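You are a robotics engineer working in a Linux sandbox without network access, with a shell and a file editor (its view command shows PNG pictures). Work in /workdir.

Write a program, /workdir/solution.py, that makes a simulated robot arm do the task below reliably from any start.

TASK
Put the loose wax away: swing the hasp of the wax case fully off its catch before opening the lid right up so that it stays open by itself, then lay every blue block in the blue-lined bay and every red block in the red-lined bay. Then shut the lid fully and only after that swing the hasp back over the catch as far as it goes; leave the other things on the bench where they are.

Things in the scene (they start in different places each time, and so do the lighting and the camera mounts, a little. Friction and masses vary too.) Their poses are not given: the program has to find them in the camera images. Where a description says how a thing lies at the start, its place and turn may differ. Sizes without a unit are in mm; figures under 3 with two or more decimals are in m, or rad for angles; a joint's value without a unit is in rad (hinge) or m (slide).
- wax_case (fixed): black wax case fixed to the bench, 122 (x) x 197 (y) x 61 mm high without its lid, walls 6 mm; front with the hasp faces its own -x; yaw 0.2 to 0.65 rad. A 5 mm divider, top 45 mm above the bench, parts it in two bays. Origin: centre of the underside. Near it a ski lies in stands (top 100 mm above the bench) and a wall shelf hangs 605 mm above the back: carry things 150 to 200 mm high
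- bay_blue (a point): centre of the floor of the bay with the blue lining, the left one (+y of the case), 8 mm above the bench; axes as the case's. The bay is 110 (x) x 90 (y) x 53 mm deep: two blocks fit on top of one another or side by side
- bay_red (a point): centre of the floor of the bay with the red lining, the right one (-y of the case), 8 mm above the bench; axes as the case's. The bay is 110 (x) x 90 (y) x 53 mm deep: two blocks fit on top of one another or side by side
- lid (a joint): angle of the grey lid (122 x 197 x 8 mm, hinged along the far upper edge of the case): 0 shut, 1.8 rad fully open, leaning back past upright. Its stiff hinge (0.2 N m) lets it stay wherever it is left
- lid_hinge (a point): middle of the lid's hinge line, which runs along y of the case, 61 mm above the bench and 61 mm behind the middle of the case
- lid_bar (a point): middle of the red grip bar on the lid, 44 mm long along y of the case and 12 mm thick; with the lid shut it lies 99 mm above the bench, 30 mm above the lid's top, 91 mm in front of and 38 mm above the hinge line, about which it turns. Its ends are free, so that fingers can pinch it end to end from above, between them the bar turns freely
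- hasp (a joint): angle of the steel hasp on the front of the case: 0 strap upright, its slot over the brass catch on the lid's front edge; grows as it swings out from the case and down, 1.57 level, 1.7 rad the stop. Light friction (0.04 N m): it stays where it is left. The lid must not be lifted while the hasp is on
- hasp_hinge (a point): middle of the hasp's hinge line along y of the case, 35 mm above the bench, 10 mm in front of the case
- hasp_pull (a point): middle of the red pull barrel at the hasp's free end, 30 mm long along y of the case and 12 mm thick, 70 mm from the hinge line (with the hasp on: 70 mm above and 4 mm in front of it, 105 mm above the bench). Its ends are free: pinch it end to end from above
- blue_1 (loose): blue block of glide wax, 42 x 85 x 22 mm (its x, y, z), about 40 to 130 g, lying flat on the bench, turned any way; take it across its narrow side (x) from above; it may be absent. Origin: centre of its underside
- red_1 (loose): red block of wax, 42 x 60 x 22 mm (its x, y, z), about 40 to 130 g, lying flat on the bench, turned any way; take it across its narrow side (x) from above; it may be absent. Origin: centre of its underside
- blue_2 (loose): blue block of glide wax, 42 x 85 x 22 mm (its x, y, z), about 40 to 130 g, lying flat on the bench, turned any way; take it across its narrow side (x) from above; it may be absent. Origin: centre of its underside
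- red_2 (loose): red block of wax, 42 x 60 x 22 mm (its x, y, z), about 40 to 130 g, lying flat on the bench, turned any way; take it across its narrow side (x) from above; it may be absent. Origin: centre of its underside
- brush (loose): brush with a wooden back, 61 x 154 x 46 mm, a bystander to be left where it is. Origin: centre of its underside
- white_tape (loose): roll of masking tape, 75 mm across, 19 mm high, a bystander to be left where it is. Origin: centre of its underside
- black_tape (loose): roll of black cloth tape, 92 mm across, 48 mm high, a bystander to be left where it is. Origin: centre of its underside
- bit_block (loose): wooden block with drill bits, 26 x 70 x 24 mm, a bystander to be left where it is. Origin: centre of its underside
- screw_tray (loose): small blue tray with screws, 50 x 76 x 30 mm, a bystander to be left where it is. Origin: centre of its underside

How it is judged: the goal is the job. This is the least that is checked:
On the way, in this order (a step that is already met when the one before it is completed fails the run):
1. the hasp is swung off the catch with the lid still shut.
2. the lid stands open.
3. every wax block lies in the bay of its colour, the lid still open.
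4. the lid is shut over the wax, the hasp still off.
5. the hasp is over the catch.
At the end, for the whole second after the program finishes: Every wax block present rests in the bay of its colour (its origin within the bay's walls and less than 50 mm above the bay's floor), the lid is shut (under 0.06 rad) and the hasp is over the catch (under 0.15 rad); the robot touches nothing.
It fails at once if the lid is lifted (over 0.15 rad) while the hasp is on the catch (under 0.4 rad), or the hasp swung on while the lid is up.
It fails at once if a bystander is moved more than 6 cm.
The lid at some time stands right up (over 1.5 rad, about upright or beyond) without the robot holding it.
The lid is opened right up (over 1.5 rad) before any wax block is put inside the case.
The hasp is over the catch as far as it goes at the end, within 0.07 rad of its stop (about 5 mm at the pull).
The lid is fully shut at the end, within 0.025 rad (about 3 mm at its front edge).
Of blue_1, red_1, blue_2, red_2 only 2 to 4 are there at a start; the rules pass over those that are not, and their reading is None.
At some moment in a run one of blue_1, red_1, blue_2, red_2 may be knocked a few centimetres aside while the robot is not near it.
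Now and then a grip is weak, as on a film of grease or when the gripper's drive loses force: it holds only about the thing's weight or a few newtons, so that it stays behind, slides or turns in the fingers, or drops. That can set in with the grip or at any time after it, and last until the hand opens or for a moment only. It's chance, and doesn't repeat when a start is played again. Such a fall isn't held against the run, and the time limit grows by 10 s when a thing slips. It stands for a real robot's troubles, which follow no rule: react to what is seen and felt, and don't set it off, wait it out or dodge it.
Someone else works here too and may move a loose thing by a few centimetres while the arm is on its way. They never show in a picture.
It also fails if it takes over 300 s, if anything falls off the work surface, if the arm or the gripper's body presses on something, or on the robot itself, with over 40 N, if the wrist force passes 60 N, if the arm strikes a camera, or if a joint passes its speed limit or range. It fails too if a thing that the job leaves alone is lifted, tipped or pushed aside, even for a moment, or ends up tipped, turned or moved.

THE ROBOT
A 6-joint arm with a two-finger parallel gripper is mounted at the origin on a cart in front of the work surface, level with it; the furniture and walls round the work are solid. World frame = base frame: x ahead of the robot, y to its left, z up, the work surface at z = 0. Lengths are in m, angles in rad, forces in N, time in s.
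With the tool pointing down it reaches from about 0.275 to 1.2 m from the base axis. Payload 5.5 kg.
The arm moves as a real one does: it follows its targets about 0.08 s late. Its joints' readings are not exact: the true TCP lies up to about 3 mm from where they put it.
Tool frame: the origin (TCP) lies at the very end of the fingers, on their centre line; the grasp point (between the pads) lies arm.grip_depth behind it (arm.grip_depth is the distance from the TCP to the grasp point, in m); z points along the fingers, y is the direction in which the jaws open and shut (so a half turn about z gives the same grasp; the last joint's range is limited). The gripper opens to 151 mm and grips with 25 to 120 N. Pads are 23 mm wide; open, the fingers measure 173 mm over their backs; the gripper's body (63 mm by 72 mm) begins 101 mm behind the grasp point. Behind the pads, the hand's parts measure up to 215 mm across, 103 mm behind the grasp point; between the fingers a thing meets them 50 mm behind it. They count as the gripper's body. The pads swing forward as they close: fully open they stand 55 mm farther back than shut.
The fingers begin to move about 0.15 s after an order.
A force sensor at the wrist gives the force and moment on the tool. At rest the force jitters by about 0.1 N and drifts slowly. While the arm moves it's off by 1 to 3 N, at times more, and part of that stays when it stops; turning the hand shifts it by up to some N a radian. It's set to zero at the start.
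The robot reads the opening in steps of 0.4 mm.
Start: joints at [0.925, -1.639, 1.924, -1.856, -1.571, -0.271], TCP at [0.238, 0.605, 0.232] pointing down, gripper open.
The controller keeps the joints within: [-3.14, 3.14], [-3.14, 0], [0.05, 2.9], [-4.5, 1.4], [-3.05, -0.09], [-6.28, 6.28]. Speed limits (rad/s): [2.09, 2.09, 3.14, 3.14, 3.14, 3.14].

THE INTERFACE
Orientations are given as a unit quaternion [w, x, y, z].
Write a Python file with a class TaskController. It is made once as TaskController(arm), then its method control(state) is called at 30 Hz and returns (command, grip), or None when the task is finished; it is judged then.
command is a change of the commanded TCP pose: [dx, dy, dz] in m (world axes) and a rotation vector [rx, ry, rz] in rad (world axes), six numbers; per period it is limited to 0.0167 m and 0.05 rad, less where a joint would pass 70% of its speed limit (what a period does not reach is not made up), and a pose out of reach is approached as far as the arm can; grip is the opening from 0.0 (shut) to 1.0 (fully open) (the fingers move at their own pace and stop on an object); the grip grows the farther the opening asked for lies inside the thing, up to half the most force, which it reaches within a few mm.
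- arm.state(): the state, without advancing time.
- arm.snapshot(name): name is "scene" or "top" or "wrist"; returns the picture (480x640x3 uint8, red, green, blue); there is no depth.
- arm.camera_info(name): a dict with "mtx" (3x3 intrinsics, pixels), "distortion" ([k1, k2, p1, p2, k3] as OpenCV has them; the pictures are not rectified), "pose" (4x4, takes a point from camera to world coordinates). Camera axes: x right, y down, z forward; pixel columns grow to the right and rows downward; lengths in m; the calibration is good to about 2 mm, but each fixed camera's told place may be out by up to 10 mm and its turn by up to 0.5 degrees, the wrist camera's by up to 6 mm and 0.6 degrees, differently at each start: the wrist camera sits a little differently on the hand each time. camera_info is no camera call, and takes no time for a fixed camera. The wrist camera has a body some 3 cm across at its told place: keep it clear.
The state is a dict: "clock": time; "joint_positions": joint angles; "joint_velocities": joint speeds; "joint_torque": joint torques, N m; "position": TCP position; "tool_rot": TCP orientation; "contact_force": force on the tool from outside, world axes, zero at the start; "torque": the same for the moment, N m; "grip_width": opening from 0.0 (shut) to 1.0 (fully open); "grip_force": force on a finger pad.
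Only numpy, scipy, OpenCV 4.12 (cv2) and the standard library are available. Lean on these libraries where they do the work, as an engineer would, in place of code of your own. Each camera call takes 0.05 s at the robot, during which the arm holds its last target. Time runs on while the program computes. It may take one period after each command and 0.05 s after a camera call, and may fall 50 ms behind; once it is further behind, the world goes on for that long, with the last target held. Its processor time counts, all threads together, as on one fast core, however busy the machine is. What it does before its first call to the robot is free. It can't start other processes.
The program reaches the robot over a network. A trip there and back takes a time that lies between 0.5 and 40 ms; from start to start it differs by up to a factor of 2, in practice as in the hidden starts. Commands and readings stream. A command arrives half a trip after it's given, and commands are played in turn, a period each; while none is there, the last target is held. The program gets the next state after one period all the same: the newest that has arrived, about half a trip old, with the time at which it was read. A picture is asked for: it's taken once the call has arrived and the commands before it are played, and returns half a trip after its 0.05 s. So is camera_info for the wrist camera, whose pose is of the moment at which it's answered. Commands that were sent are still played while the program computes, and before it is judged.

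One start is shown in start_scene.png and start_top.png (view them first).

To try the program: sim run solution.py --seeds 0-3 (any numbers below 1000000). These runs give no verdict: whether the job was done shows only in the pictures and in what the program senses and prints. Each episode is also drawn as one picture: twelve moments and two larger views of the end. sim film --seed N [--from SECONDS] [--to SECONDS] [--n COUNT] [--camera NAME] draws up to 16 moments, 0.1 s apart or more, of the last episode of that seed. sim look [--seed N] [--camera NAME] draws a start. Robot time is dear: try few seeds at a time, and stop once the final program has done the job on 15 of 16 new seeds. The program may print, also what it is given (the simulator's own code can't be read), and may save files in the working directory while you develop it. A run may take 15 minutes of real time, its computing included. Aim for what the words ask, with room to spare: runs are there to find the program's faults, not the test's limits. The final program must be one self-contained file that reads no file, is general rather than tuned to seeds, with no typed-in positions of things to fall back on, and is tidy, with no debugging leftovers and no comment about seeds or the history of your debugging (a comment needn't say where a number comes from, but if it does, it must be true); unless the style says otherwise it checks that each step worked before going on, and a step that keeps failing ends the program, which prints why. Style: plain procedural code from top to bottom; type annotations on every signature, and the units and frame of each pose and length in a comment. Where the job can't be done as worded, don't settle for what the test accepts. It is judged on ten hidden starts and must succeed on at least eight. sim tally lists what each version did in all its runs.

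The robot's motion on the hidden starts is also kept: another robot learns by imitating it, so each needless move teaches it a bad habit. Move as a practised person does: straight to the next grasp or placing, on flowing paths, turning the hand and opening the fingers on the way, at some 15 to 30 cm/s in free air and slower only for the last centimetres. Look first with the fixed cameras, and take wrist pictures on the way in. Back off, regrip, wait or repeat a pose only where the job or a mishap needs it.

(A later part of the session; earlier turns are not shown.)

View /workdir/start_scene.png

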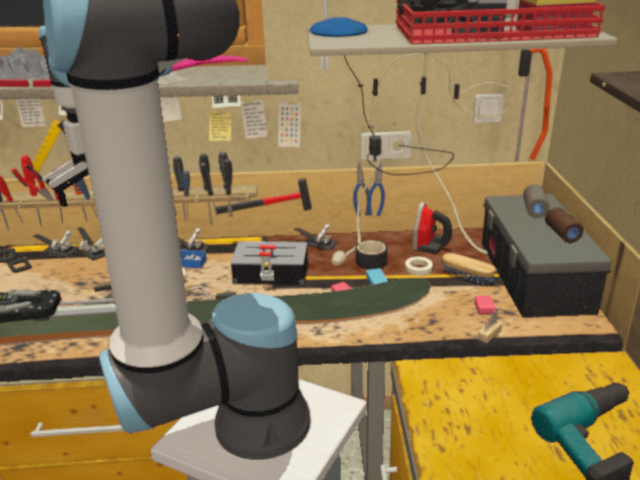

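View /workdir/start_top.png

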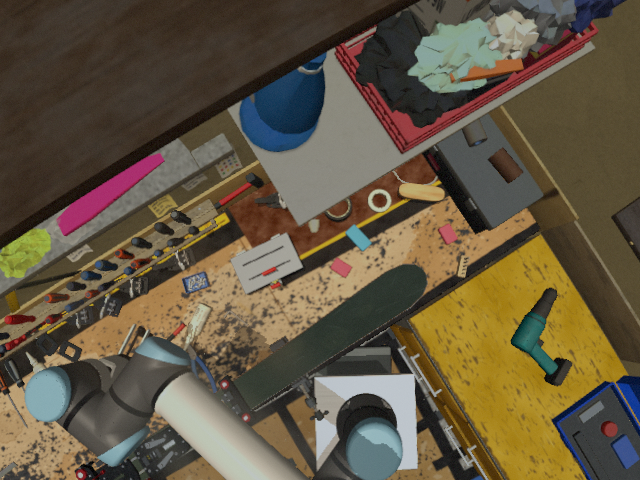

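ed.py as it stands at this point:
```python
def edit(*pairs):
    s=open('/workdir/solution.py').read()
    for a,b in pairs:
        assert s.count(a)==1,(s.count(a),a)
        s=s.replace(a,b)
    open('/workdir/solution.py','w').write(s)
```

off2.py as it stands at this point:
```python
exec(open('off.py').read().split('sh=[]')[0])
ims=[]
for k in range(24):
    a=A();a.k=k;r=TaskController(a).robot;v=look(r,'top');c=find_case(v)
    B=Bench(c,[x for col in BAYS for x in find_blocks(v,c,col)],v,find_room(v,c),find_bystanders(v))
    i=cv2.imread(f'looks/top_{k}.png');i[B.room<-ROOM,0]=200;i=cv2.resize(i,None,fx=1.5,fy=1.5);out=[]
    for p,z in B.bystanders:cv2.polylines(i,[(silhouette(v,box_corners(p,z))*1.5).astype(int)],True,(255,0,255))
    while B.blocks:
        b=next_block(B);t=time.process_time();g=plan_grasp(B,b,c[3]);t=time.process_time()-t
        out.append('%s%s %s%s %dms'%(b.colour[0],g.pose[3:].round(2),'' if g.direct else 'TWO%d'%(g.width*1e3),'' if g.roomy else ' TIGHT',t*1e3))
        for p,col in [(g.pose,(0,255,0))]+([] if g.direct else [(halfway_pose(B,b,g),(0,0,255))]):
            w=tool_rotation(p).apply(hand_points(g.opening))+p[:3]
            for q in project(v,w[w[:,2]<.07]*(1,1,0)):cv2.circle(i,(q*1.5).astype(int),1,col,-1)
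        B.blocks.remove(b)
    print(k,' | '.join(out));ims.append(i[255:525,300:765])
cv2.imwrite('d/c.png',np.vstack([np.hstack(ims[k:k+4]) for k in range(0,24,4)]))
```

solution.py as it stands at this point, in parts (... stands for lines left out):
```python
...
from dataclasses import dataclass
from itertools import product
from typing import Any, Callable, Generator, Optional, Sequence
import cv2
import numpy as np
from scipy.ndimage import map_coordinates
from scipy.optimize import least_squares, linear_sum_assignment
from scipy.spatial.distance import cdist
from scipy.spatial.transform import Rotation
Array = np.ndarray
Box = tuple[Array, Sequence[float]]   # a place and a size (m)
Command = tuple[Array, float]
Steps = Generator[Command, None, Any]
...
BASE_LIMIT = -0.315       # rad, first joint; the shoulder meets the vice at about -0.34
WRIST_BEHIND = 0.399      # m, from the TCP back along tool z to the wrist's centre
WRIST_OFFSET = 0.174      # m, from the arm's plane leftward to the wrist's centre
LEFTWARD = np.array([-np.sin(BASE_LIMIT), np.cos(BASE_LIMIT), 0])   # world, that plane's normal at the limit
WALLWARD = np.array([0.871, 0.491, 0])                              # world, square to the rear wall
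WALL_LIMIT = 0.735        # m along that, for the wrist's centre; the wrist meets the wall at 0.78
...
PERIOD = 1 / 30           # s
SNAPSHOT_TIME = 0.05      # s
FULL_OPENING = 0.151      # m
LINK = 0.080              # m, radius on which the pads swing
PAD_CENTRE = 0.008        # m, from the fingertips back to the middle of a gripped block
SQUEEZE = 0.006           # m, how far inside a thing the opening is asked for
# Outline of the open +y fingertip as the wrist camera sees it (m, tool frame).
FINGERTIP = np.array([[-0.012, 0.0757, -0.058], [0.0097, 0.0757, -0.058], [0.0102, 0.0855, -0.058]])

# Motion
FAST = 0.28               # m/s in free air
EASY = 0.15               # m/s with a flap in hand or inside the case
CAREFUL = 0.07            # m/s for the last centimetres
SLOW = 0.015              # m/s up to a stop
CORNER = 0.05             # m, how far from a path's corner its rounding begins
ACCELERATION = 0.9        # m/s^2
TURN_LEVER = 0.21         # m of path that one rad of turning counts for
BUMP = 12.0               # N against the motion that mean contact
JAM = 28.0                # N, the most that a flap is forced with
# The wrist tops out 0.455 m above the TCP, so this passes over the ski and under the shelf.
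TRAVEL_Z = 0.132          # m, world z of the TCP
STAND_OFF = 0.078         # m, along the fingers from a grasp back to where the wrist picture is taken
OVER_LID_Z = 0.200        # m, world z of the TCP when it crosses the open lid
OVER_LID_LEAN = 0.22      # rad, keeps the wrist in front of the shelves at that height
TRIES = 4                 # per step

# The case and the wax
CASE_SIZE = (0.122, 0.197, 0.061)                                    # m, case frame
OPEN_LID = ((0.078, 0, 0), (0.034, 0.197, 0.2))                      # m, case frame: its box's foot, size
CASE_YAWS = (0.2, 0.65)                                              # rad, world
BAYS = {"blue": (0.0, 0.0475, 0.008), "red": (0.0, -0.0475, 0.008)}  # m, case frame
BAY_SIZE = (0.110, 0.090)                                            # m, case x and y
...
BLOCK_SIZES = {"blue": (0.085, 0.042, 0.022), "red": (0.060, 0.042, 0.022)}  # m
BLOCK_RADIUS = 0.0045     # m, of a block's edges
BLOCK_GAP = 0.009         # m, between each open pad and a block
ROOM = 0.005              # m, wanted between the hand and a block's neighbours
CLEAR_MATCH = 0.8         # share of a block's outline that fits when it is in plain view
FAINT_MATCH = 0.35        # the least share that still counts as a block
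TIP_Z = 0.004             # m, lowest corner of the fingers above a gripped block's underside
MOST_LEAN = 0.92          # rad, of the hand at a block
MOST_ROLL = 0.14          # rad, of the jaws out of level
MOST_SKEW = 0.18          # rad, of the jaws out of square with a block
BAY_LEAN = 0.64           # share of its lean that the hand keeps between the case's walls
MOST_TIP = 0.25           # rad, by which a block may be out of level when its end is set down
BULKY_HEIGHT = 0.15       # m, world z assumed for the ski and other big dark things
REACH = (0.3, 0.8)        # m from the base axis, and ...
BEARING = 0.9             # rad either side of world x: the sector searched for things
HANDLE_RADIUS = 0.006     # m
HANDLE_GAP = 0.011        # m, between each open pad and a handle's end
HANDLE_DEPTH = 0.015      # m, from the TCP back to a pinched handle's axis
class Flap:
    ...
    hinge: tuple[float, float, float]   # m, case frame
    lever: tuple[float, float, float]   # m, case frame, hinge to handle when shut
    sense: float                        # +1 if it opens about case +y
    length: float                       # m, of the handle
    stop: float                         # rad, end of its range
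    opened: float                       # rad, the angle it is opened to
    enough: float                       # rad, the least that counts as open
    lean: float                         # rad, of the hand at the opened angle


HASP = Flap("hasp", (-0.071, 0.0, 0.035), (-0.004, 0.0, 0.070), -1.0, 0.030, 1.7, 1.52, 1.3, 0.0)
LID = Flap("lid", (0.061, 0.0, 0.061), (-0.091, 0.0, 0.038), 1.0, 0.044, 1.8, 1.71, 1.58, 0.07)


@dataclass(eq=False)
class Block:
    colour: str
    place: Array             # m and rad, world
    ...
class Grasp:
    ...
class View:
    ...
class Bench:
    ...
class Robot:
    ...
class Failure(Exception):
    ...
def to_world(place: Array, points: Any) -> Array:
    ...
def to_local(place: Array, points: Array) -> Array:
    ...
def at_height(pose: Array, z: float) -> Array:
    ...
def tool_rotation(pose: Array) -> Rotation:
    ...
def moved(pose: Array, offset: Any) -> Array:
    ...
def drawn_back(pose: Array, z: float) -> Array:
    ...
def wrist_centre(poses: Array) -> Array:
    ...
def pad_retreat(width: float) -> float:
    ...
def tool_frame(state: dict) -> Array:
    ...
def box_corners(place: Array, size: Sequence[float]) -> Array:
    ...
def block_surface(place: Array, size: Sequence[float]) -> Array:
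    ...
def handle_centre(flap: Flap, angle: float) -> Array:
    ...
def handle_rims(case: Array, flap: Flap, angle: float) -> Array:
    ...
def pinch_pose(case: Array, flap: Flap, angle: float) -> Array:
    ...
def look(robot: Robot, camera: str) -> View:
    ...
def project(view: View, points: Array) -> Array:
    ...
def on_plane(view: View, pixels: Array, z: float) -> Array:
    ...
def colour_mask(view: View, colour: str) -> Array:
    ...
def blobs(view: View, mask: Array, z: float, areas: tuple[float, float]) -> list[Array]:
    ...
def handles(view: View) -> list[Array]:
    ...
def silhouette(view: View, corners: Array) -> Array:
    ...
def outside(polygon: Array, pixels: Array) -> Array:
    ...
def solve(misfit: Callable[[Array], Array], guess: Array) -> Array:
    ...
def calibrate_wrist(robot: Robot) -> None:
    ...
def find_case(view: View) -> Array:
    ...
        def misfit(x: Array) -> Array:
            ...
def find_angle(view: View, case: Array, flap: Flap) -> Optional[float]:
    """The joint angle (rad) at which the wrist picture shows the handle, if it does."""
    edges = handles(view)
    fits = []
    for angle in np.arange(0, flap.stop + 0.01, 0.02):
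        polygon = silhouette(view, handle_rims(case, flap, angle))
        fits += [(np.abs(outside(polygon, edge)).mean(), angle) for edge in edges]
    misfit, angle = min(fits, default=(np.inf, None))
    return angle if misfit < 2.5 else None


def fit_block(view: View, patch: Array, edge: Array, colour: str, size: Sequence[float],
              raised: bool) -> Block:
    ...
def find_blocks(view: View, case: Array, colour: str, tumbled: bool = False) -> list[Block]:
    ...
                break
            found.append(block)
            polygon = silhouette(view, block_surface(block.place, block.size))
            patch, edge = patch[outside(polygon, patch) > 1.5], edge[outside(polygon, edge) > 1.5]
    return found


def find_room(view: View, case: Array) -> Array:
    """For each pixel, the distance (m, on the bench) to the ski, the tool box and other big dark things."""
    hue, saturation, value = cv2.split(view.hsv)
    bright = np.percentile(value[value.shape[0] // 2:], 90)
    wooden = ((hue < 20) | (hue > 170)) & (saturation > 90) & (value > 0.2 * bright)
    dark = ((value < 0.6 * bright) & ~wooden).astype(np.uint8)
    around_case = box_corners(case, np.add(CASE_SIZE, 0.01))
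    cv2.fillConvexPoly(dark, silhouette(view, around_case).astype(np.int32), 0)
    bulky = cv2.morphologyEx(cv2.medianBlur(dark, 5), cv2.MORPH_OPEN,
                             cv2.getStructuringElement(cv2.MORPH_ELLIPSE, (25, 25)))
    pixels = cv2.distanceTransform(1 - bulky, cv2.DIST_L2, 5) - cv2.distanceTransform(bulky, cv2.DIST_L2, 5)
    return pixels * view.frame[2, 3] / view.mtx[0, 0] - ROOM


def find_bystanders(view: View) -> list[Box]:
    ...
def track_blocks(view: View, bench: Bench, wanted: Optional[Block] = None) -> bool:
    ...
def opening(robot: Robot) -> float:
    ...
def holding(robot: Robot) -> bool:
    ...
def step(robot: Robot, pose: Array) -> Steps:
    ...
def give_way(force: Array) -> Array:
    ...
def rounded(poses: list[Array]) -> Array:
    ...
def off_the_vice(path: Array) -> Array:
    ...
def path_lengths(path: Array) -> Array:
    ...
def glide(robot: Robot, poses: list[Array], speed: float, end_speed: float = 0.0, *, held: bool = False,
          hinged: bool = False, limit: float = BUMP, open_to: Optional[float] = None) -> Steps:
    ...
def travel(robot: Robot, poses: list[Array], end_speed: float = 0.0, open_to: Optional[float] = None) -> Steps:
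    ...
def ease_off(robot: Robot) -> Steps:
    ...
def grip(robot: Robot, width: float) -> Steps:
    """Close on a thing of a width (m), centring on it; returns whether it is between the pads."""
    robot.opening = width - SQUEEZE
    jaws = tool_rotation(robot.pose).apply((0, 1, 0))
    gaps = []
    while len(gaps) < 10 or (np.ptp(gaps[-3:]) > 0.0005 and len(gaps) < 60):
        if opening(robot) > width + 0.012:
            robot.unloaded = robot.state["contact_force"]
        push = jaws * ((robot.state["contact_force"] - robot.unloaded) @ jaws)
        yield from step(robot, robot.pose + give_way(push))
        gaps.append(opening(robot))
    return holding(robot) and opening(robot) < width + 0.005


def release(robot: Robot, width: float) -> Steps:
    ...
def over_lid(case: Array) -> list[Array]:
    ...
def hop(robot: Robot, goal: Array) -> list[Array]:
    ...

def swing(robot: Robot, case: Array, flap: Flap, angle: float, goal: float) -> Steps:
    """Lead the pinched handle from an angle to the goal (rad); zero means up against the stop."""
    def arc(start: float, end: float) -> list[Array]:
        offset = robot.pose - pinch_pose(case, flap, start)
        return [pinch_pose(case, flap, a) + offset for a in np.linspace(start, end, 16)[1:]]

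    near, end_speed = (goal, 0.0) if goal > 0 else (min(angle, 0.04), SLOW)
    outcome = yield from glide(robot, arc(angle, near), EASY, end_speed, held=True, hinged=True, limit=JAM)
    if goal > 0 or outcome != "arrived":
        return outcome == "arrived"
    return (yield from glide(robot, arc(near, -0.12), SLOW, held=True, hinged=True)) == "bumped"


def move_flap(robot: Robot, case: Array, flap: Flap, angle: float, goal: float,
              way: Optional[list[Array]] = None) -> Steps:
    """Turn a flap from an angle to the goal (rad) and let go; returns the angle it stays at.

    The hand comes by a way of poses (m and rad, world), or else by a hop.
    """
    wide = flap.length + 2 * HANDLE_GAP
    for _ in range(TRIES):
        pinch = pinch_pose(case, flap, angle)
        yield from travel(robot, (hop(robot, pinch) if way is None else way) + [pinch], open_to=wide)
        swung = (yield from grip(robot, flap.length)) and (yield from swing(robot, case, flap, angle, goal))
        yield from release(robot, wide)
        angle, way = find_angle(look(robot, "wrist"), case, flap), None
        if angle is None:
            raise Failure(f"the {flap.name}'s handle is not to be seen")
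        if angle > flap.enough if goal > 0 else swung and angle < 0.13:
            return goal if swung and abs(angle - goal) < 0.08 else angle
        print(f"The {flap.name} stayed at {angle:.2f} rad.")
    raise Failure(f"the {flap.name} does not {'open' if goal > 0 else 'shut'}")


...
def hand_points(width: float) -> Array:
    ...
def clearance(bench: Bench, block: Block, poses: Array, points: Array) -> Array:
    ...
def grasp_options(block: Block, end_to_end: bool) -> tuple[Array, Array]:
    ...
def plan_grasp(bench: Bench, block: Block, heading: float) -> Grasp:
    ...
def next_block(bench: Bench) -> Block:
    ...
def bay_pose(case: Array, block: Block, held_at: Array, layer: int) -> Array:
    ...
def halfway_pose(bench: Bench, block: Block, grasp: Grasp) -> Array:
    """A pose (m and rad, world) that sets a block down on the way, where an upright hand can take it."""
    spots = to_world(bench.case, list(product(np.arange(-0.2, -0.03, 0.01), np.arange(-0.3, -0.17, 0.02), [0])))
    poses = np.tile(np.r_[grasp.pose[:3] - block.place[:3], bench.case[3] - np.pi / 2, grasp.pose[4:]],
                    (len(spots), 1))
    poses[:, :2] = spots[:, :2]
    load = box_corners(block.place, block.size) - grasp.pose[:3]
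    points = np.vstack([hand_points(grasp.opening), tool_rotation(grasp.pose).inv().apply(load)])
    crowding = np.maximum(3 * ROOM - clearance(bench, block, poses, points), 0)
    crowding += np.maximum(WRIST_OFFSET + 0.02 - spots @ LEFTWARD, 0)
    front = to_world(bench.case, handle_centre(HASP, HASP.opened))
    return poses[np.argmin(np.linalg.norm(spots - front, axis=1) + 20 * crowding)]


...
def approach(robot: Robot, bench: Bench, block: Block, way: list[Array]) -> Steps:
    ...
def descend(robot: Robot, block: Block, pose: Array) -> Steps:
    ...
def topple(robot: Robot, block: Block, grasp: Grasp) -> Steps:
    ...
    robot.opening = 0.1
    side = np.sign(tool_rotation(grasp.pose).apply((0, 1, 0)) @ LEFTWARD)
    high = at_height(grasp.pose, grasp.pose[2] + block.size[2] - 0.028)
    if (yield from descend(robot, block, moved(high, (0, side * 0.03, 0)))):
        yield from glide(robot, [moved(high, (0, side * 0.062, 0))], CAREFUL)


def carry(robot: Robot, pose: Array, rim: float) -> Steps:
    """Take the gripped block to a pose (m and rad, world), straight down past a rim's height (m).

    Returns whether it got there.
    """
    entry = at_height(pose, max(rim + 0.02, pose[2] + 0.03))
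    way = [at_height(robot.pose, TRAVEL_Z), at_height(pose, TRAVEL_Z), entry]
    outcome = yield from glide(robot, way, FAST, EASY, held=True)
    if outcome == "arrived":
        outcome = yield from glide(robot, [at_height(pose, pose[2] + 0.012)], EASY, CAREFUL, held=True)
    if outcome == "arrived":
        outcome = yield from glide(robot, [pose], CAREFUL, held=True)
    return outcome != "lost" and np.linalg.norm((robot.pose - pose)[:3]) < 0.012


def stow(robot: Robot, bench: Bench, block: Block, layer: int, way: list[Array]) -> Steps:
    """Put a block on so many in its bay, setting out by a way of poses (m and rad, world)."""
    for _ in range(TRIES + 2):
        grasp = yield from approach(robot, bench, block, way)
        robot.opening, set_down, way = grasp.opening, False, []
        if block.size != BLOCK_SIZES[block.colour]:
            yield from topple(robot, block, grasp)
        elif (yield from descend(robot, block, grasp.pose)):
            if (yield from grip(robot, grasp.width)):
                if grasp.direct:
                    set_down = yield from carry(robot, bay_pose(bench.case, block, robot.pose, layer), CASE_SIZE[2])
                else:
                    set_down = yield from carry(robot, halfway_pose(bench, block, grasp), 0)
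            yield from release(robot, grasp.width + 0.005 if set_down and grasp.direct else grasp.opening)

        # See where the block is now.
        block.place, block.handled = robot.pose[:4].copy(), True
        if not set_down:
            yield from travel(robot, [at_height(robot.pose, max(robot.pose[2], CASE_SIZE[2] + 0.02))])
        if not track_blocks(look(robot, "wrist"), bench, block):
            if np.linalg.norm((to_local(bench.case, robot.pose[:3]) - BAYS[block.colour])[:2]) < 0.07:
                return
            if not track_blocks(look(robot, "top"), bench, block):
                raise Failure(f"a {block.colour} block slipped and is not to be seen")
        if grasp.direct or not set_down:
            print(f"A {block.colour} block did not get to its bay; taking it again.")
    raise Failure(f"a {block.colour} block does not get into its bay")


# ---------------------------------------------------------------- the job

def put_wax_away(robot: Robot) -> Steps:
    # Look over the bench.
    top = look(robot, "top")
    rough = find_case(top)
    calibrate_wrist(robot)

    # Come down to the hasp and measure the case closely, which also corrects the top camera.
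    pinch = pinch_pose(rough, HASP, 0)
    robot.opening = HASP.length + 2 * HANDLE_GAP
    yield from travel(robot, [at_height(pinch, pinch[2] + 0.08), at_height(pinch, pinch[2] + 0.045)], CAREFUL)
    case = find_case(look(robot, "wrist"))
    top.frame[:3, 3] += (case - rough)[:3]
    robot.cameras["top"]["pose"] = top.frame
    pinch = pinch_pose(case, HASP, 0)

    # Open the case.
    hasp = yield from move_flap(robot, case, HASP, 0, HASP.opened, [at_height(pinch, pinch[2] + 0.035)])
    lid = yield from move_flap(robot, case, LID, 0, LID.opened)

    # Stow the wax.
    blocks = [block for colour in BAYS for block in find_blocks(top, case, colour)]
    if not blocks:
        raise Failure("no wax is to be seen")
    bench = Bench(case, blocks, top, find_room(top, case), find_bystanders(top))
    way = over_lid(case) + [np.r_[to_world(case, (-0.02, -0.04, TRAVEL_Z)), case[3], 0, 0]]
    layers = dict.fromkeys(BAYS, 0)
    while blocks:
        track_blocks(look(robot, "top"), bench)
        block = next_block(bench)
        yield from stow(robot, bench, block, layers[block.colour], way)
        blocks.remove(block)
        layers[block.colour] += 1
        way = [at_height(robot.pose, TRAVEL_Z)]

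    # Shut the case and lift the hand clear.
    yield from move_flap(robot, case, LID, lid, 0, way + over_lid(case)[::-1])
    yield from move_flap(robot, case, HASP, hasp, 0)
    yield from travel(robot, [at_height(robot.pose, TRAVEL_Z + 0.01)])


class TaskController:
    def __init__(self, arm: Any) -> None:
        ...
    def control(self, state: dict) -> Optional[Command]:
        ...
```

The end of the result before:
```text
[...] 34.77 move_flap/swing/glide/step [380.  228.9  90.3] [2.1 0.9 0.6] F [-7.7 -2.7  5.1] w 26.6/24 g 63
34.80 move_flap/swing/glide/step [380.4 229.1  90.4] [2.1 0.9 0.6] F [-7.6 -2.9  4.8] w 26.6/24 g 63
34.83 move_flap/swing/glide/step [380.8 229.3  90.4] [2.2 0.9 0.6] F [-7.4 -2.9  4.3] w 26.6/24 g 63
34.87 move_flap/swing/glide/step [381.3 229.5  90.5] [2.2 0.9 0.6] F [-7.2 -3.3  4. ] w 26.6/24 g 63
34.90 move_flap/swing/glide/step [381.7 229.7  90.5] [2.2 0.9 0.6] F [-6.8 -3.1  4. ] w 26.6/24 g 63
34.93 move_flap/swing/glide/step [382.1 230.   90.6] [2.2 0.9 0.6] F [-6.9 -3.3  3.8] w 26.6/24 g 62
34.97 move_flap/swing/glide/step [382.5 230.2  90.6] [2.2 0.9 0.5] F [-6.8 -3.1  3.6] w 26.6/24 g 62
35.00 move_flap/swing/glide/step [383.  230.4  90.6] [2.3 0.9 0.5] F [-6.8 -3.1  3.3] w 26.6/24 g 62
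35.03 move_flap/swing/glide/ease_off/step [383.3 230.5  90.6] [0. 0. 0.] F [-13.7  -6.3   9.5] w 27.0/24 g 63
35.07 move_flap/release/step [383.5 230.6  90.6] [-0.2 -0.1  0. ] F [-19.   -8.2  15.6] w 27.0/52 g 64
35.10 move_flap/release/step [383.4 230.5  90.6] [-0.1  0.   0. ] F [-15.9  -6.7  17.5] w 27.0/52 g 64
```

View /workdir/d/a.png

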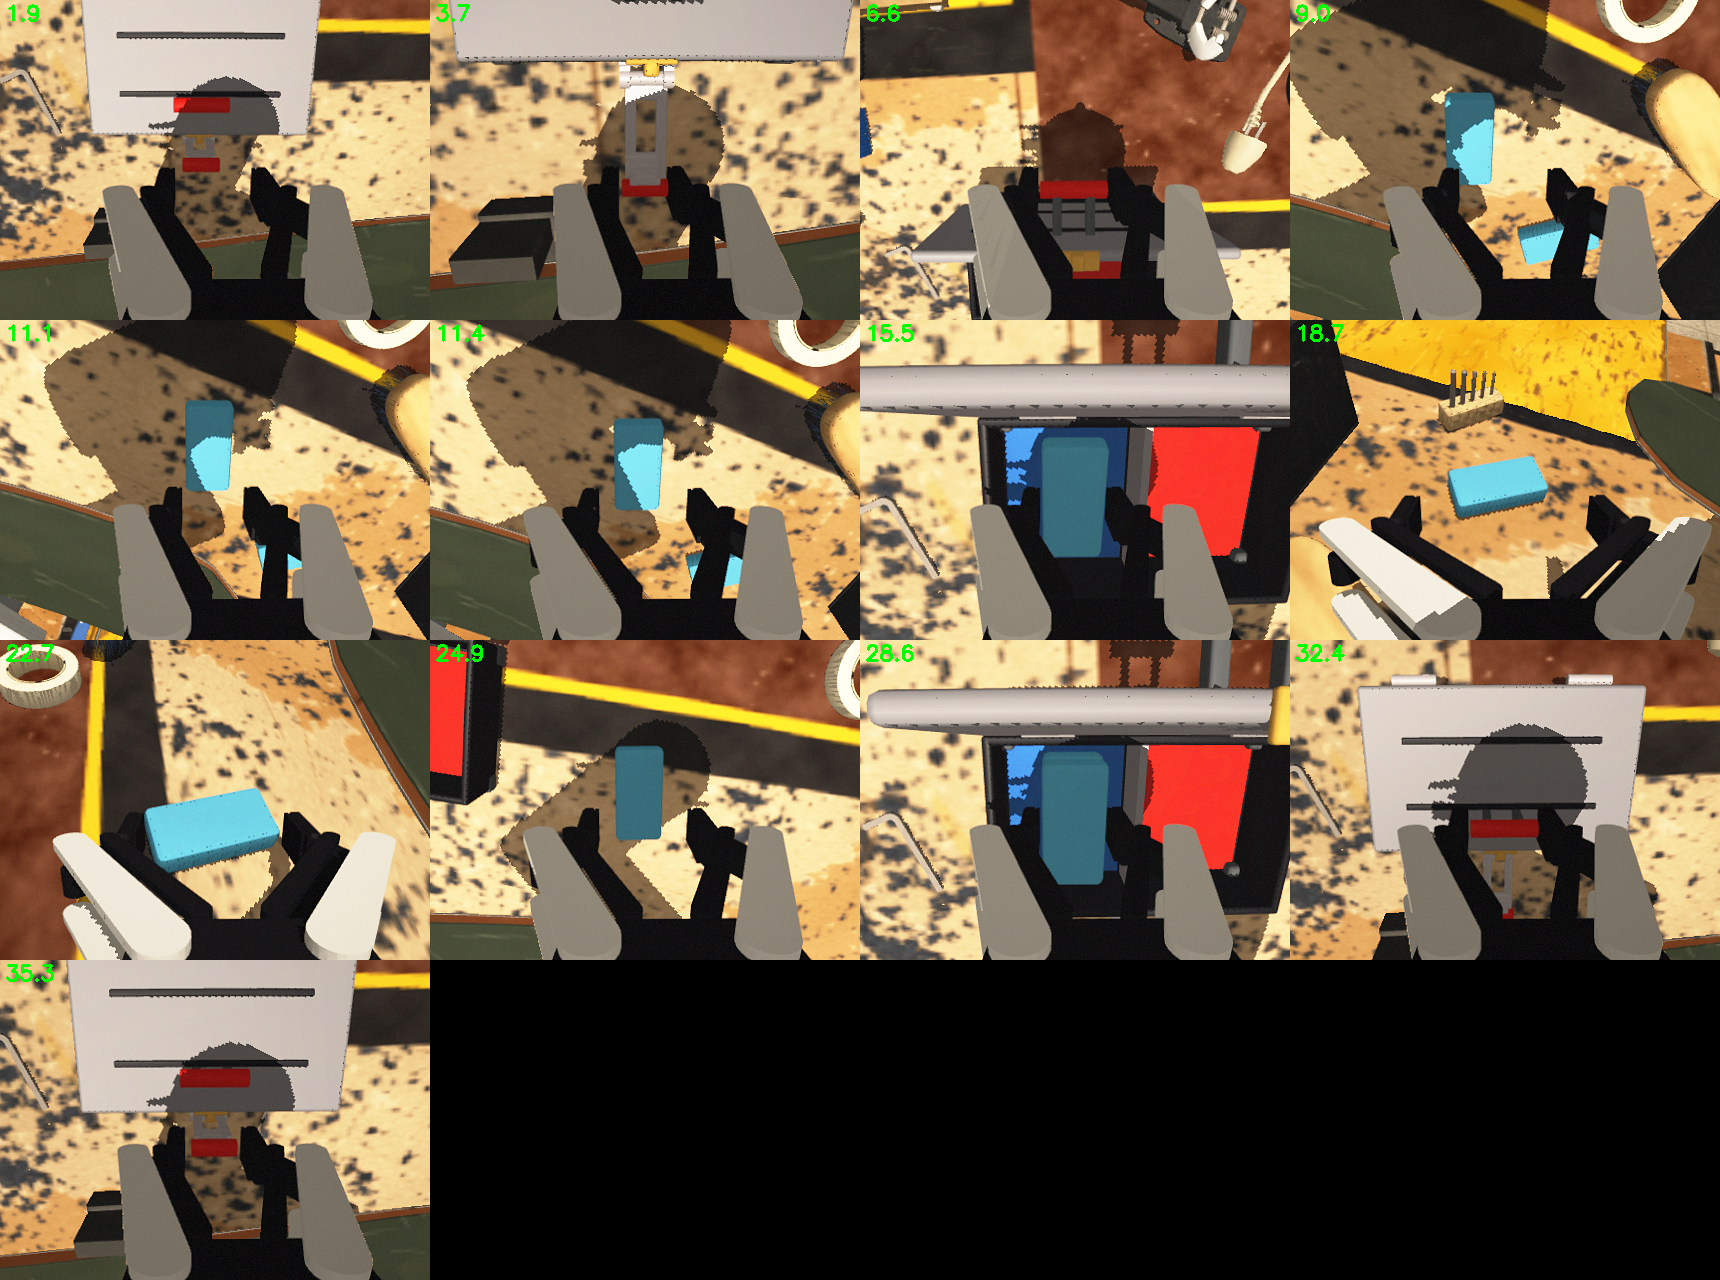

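```bash
cd /workdir; python3 - <<'E'
from ed import edit
s=open('solution.py').read()
a=s.index('def carry(');b=s.index('# ---------------------------------------------------------------- the job')
s=s[:a]+'''def carry(robot: Robot, pose: Array) -> Steps:
    """Take the gripped block to just above a pose (m and rad, world); returns whether it got there."""
    way = [at_height(robot.pose, TRAVEL_Z), at_height(pose, TRAVEL_Z), at_height(pose, OVER_RIM_Z)]
    return (yield from glide(robot, way, FAST, CAREFUL, held=True)) == "arrived"


def lower(robot: Robot, pose: Array, slipped: bool) -> Steps:
    """Set the block down at a pose (m and rad, world), by feel if it has slipped; returns if it got there."""
    if slipped:
        outcome = yield from glide(robot, [pose], FEELING, held=True, limit=BUMP / 2)
    else:
        outcome = yield from glide(robot, [at_height(pose, pose[2] + 0.012)], EASY, CAREFUL, held=True)
        if outcome == "arrived":
            outcome = yield from glide(robot, [pose], CAREFUL, held=True)
    return outcome != "lost" and robot.pose[2] < pose[2] + 0.012


def deliver(robot: Robot, bench: Bench, block: Block, grasp: Grasp, layer: int) -> Steps:
    """Lay the gripped block on so many in its bay, or set it down halfway if it would not fit as held.

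    Returns whether it was set down in good order.
    """
    gripped = held_patch(look(robot, "wrist"), block)
    into_bay, kept = grasp.direct, 1.0
    pose = bay_pose(bench.case, block, robot.pose, layer) if into_bay else halfway_pose(bench, block, grasp)
    going = yield from carry(robot, pose)
    if going:
        kept = np.count_nonzero(colour_mask(look(robot, "wrist"), block.colour)[gripped]) / max(gripped.sum(), 1)
    if going and into_bay and kept < BADLY_SLIPPED:
        print(f"A {block.colour} block has shifted in the fingers; setting it down to take it again.")
        into_bay, pose = False, halfway_pose(bench, block, grasp)
        going = yield from carry(robot, pose)
    set_down = going and (yield from lower(robot, pose, kept < SLIPPED))
    yield from release(robot, opening(robot) + 0.007 if going and into_bay else grasp.opening)
    return set_down


def stow(robot: Robot, bench: Bench, block: Block, layer: int, way: list[Array]) -> Steps:
    """Put a block on so many in its bay, setting out by a way of poses (m and rad, world)."""
    for _ in range(TRIES + 2):
        grasp = yield from approach(robot, bench, block, way)
        robot.opening, set_down, way = grasp.opening, False, []
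        if block.size != BLOCK_SIZES[block.colour]:
            yield from topple(robot, block, grasp)
        elif (yield from descend(robot, block, grasp.pose)) and (yield from grip(robot, grasp.width)):
            set_down = yield from deliver(robot, bench, block, grasp, layer)
        else:
            yield from release(robot, grasp.opening)

        # See where the block is now: it is stowed when it was let go over its bay and shows nowhere else.
        block.place, block.handled = robot.pose[:4].copy(), True
        if not set_down:
            yield from travel(robot, [at_height(robot.pose, max(robot.pose[2], OVER_RIM_Z))])
        if not track_blocks(look(robot, "wrist"), bench, block):
            if np.linalg.norm((to_local(bench.case, robot.pose[:3]) - BAYS[block.colour])[:2]) < 0.07:
                return
            if not track_blocks(look(robot, "top"), bench, block):
                raise Failure(f"a {block.colour} block slipped and is not to be seen")
        if not set_down:
            print(f"A {block.colour} block did not get to its bay; taking it again.")
    raise Failure(f"a {block.colour} block does not get into its bay")


'''+s[b:]
open('solution.py','w').write(s)
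edit(("SLOW = 0.015              # m/s up to a stop","FEELING = 0.03            # m/s down with a block that has slipped\nSLOW = 0.011              # m/s up to a stop"),
("JAM = 28","STOP = 15.0               # N against the motion that mean a flap is at its stop\nJAM = 28"),
("SLOW, held=True, hinged=True))","SLOW, held=True, hinged=True, limit=STOP))"),
("min(angle, 0.04)","min(angle, 0.035)"),
("OVER_LID_Z =","OVER_RIM_Z = 0.085        # m, world z of the TCP with a block just above the case's walls\nOVER_LID_Z ="),
("TIP_Z =","SLIPPED = 0.96            # share of a gripped block's pixels that stay put, below which it has slid\nBADLY_SLIPPED = 0.8       # and below which it may no longer fit its bay\nTIP_Z ="),
("width + 0.005\n","width + 0.009\n"),
("""    poses = np.tile(np.r_[grasp.pose[:3] - block.place[:3], bench.case[3] - np.pi / 2, grasp.pose[4:]],
                    (len(spots), 1))
    poses[:, :2] = spots[:, :2]
""","""    yaw = bench.case[3] - (0 if grasp.direct and grasp.pose[4] < MOST_TIP else np.pi / 2)
    poses = np.array([np.r_[spot[:2], grasp.pose[2] - block.place[2], yaw, grasp.pose[4:]] for spot in spots])
"""),
("def find_room(",'''def held_patch(view: View, block: Block) -> Array:
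    """Which pixels of a wrist picture show a block that has just been gripped."""
    around = cv2.fillConvexPoly(np.zeros(view.hsv.shape[:2], np.uint8),
                                silhouette(view, box_corners(block.place, block.size)).astype(np.int32), 255)
    return (colour_mask(view, block.colour) & cv2.dilate(around, np.ones((15, 15)))) > 0


def find_room('''),
("    lean: float  ","    shut: float                         # rad, the most that the picture may show at the felt stop\n    lean: float  "),
("1.52, 1.3, 0.0)","1.52, 1.3, 0.06, 0.0)"),("1.71, 1.58, 0.07)","1.71, 1.58, 0.1, 0.07)"),
("swung and angle < 0.13","swung and angle < flap.shut"),
("np.arange(0, flap.stop + 0.01, 0.02)","np.linspace(0, flap.stop, 125)"),
("for block in find_blocks(top, case, colour)]","for block in find_blocks(top, case, colour) if block.match > 0.5]"),
)
s=open('harness.txt').read()
s=s.replace("_T=TaskController","""_lower=lower
def lower(robot,pose,slipped):
    if slipped: print('%.2f lowering by feel'%_now())
    return _lower(robot,pose,slipped)
_wrap('halfway_pose',lambda a,r:r.round(3))
_T=TaskController""")
open('harness.txt','w').write(s)
E
for s in $(seq 24 119); do f=$(sim look --seed $s --camera top | awk '{print $2}'); mv $f looks/top_$s.png; cp looks/wrist_0.png looks/wrist_$s.png; done
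cat > off3.py <<'E'
exec(open('off.py').read().split('sh=[]')[0])
ims=[];n=two=0
for k in range(120):
    a=A();a.k=k;r=TaskController(a).robot;v=look(r,'top');i=cv2.imread(f'looks/top_{k}.png')
    try:
        c=find_case(v)
        B=Bench(c,[x for col in BAYS for x in find_blocks(v,c,col)],v,find_room(v,c),find_bystanders(v))
        i[B.room<-ROOM,0]=200
        for b in B.blocks:
            cv2.circle(i,project(v,b.place[None,:3])[0].astype(int),3,(0,0,0),-1)
            if b.match<.8:print(k,b)
        if not any(z[0]>.1 for p,z in B.bystanders):print(k,'no brush')
        while B.blocks:
            b=next_block(B);g=plan_grasp(B,b,c[3]);n+=1;two+=not g.direct
            if not g.roomy:print(k,'tight',g.pose,g.width,clearance(B,b,g.pose[None],hand_points(g.width+.018)))
            B.blocks.remove(b)
    except Failure as e:print(k,e)
    ims.append(cv2.putText(i[195:320,290:490].copy(),str(k),(0,12),0,.45,(0,255,0)))
print(n,two)
cv2.imwrite('d/c.png',np.vstack([np.hstack(ims[k:k+8]) for k in range(24,120,8)]))
E
python3 off3.py
```

View /workdir/d/c.png

```text
8 Block(colour='blue', place=array([ 0.5814, -0.2354,  0.    ,  1.4319]), size=(0.085, 0.042, 0.022), match=np.float64(0.7681615254902646), handled=False)
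24 Block(colour='blue', place=array([ 0.5312, -0.2126,  0.    ,  1.8246]), size=(0.085, 0.042, 0.022), match=np.float64(0.7871655315410869), handled=False)
24 no brush
24 tight [ 0.5251 -0.2178  0.0084 -2.7978  0.8051  0.14  ] 0.085 [-0.0144]
57 tight [ 0.5165 -0.3032  0.0133 -1.4041  0.9101 -0.14  ] 0.042 [-0.0189]
75 Block(colour='blue', place=array([0.6114, 0.1572, 0.    , 2.7219]), size=(0.085, 0.042, 0.022), match=np.float64(0.6655440991633466), handled=False)
87 Block(colour='red', place=array([ 0.5315, -0.1234,  0.    ,  1.375 ]), size=(0.06, 0.042, 0.022), match=np.float64(0.6707928157872137), handled=False)
107 tight [ 0.5336 -0.1983  0.008  -2.1218  0.7698 -0.14  ] 0.085 [-0.0146]
112 tight [ 0.5167 -0.2147  0.0122 -2.253   0.8953 -0.14  ] 0.06 [-0.002]
116 Block(colour='red', place=array([ 0.5577, -0.2575,  0.    ,  0.4468]), size=(0.06, 0.042, 0.022), match=np.float64(0.6556562857594026), handled=False)
358 42
```

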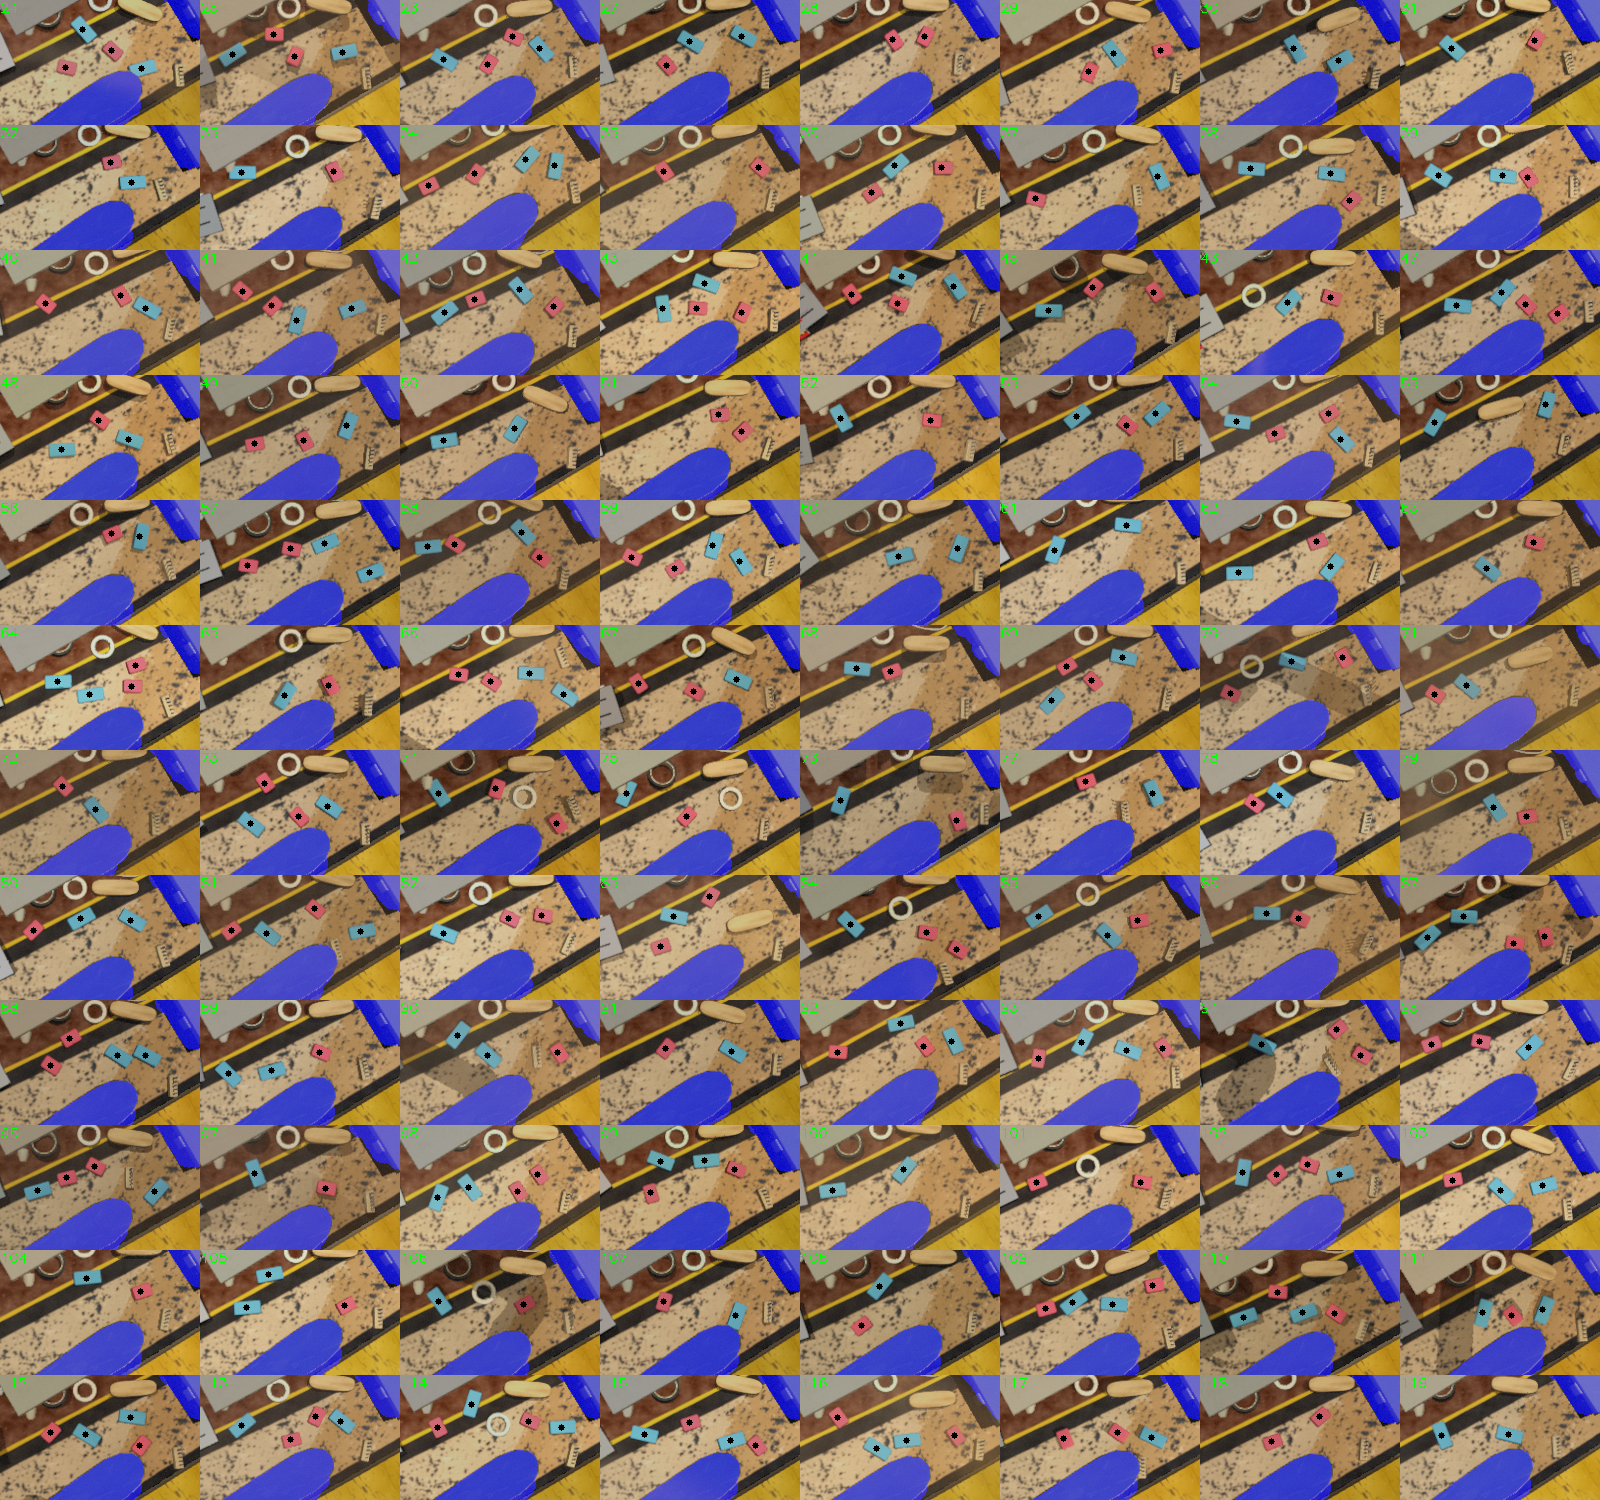

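```bash
cd /workdir; python3 - <<'E'
import cv2,numpy as np
r=[]
for k in (37,77,90,94,96,66,71,86):
    i=cv2.imread(f'looks/top_{k}.png')[205:300,390:485];h=cv2.cvtColor(cv2.GaussianBlur(i.astype(np.float32),(0,0),1),cv2.COLOR_BGR2HSV)[...,0]
    print(k,np.percentile(h,[25,50,75]))
    r.append(cv2.resize(np.hstack([i,cv2.applyColorMap(np.clip((h-22)*12,0,255).astype(np.uint8),cv2.COLORMAP_TURBO)]),None,fx=4,fy=4,interpolation=cv2.INTER_CUBIC))
cv2.imwrite('d/a.png',np.vstack([np.hstack(r[k:k+2]) for k in range(0,8,2)]))
E
```

View /workdir/d/a.png

```text
37 [33.71192169 34.60437012 40.37426376]
77 [32.62743378 33.50041962 43.31030655]
90 [32.09335709 33.33184052 35.44797134]
94 [33.09283829 34.12712479 44.72322845]
96 [32.930439   33.75997925 37.60652161]
66 [33.2234993  34.13490677 44.80752563]
71 [33.62532806 34.58551025 37.00902176]
86 [32.45832062 33.19573593 35.33424759]
```

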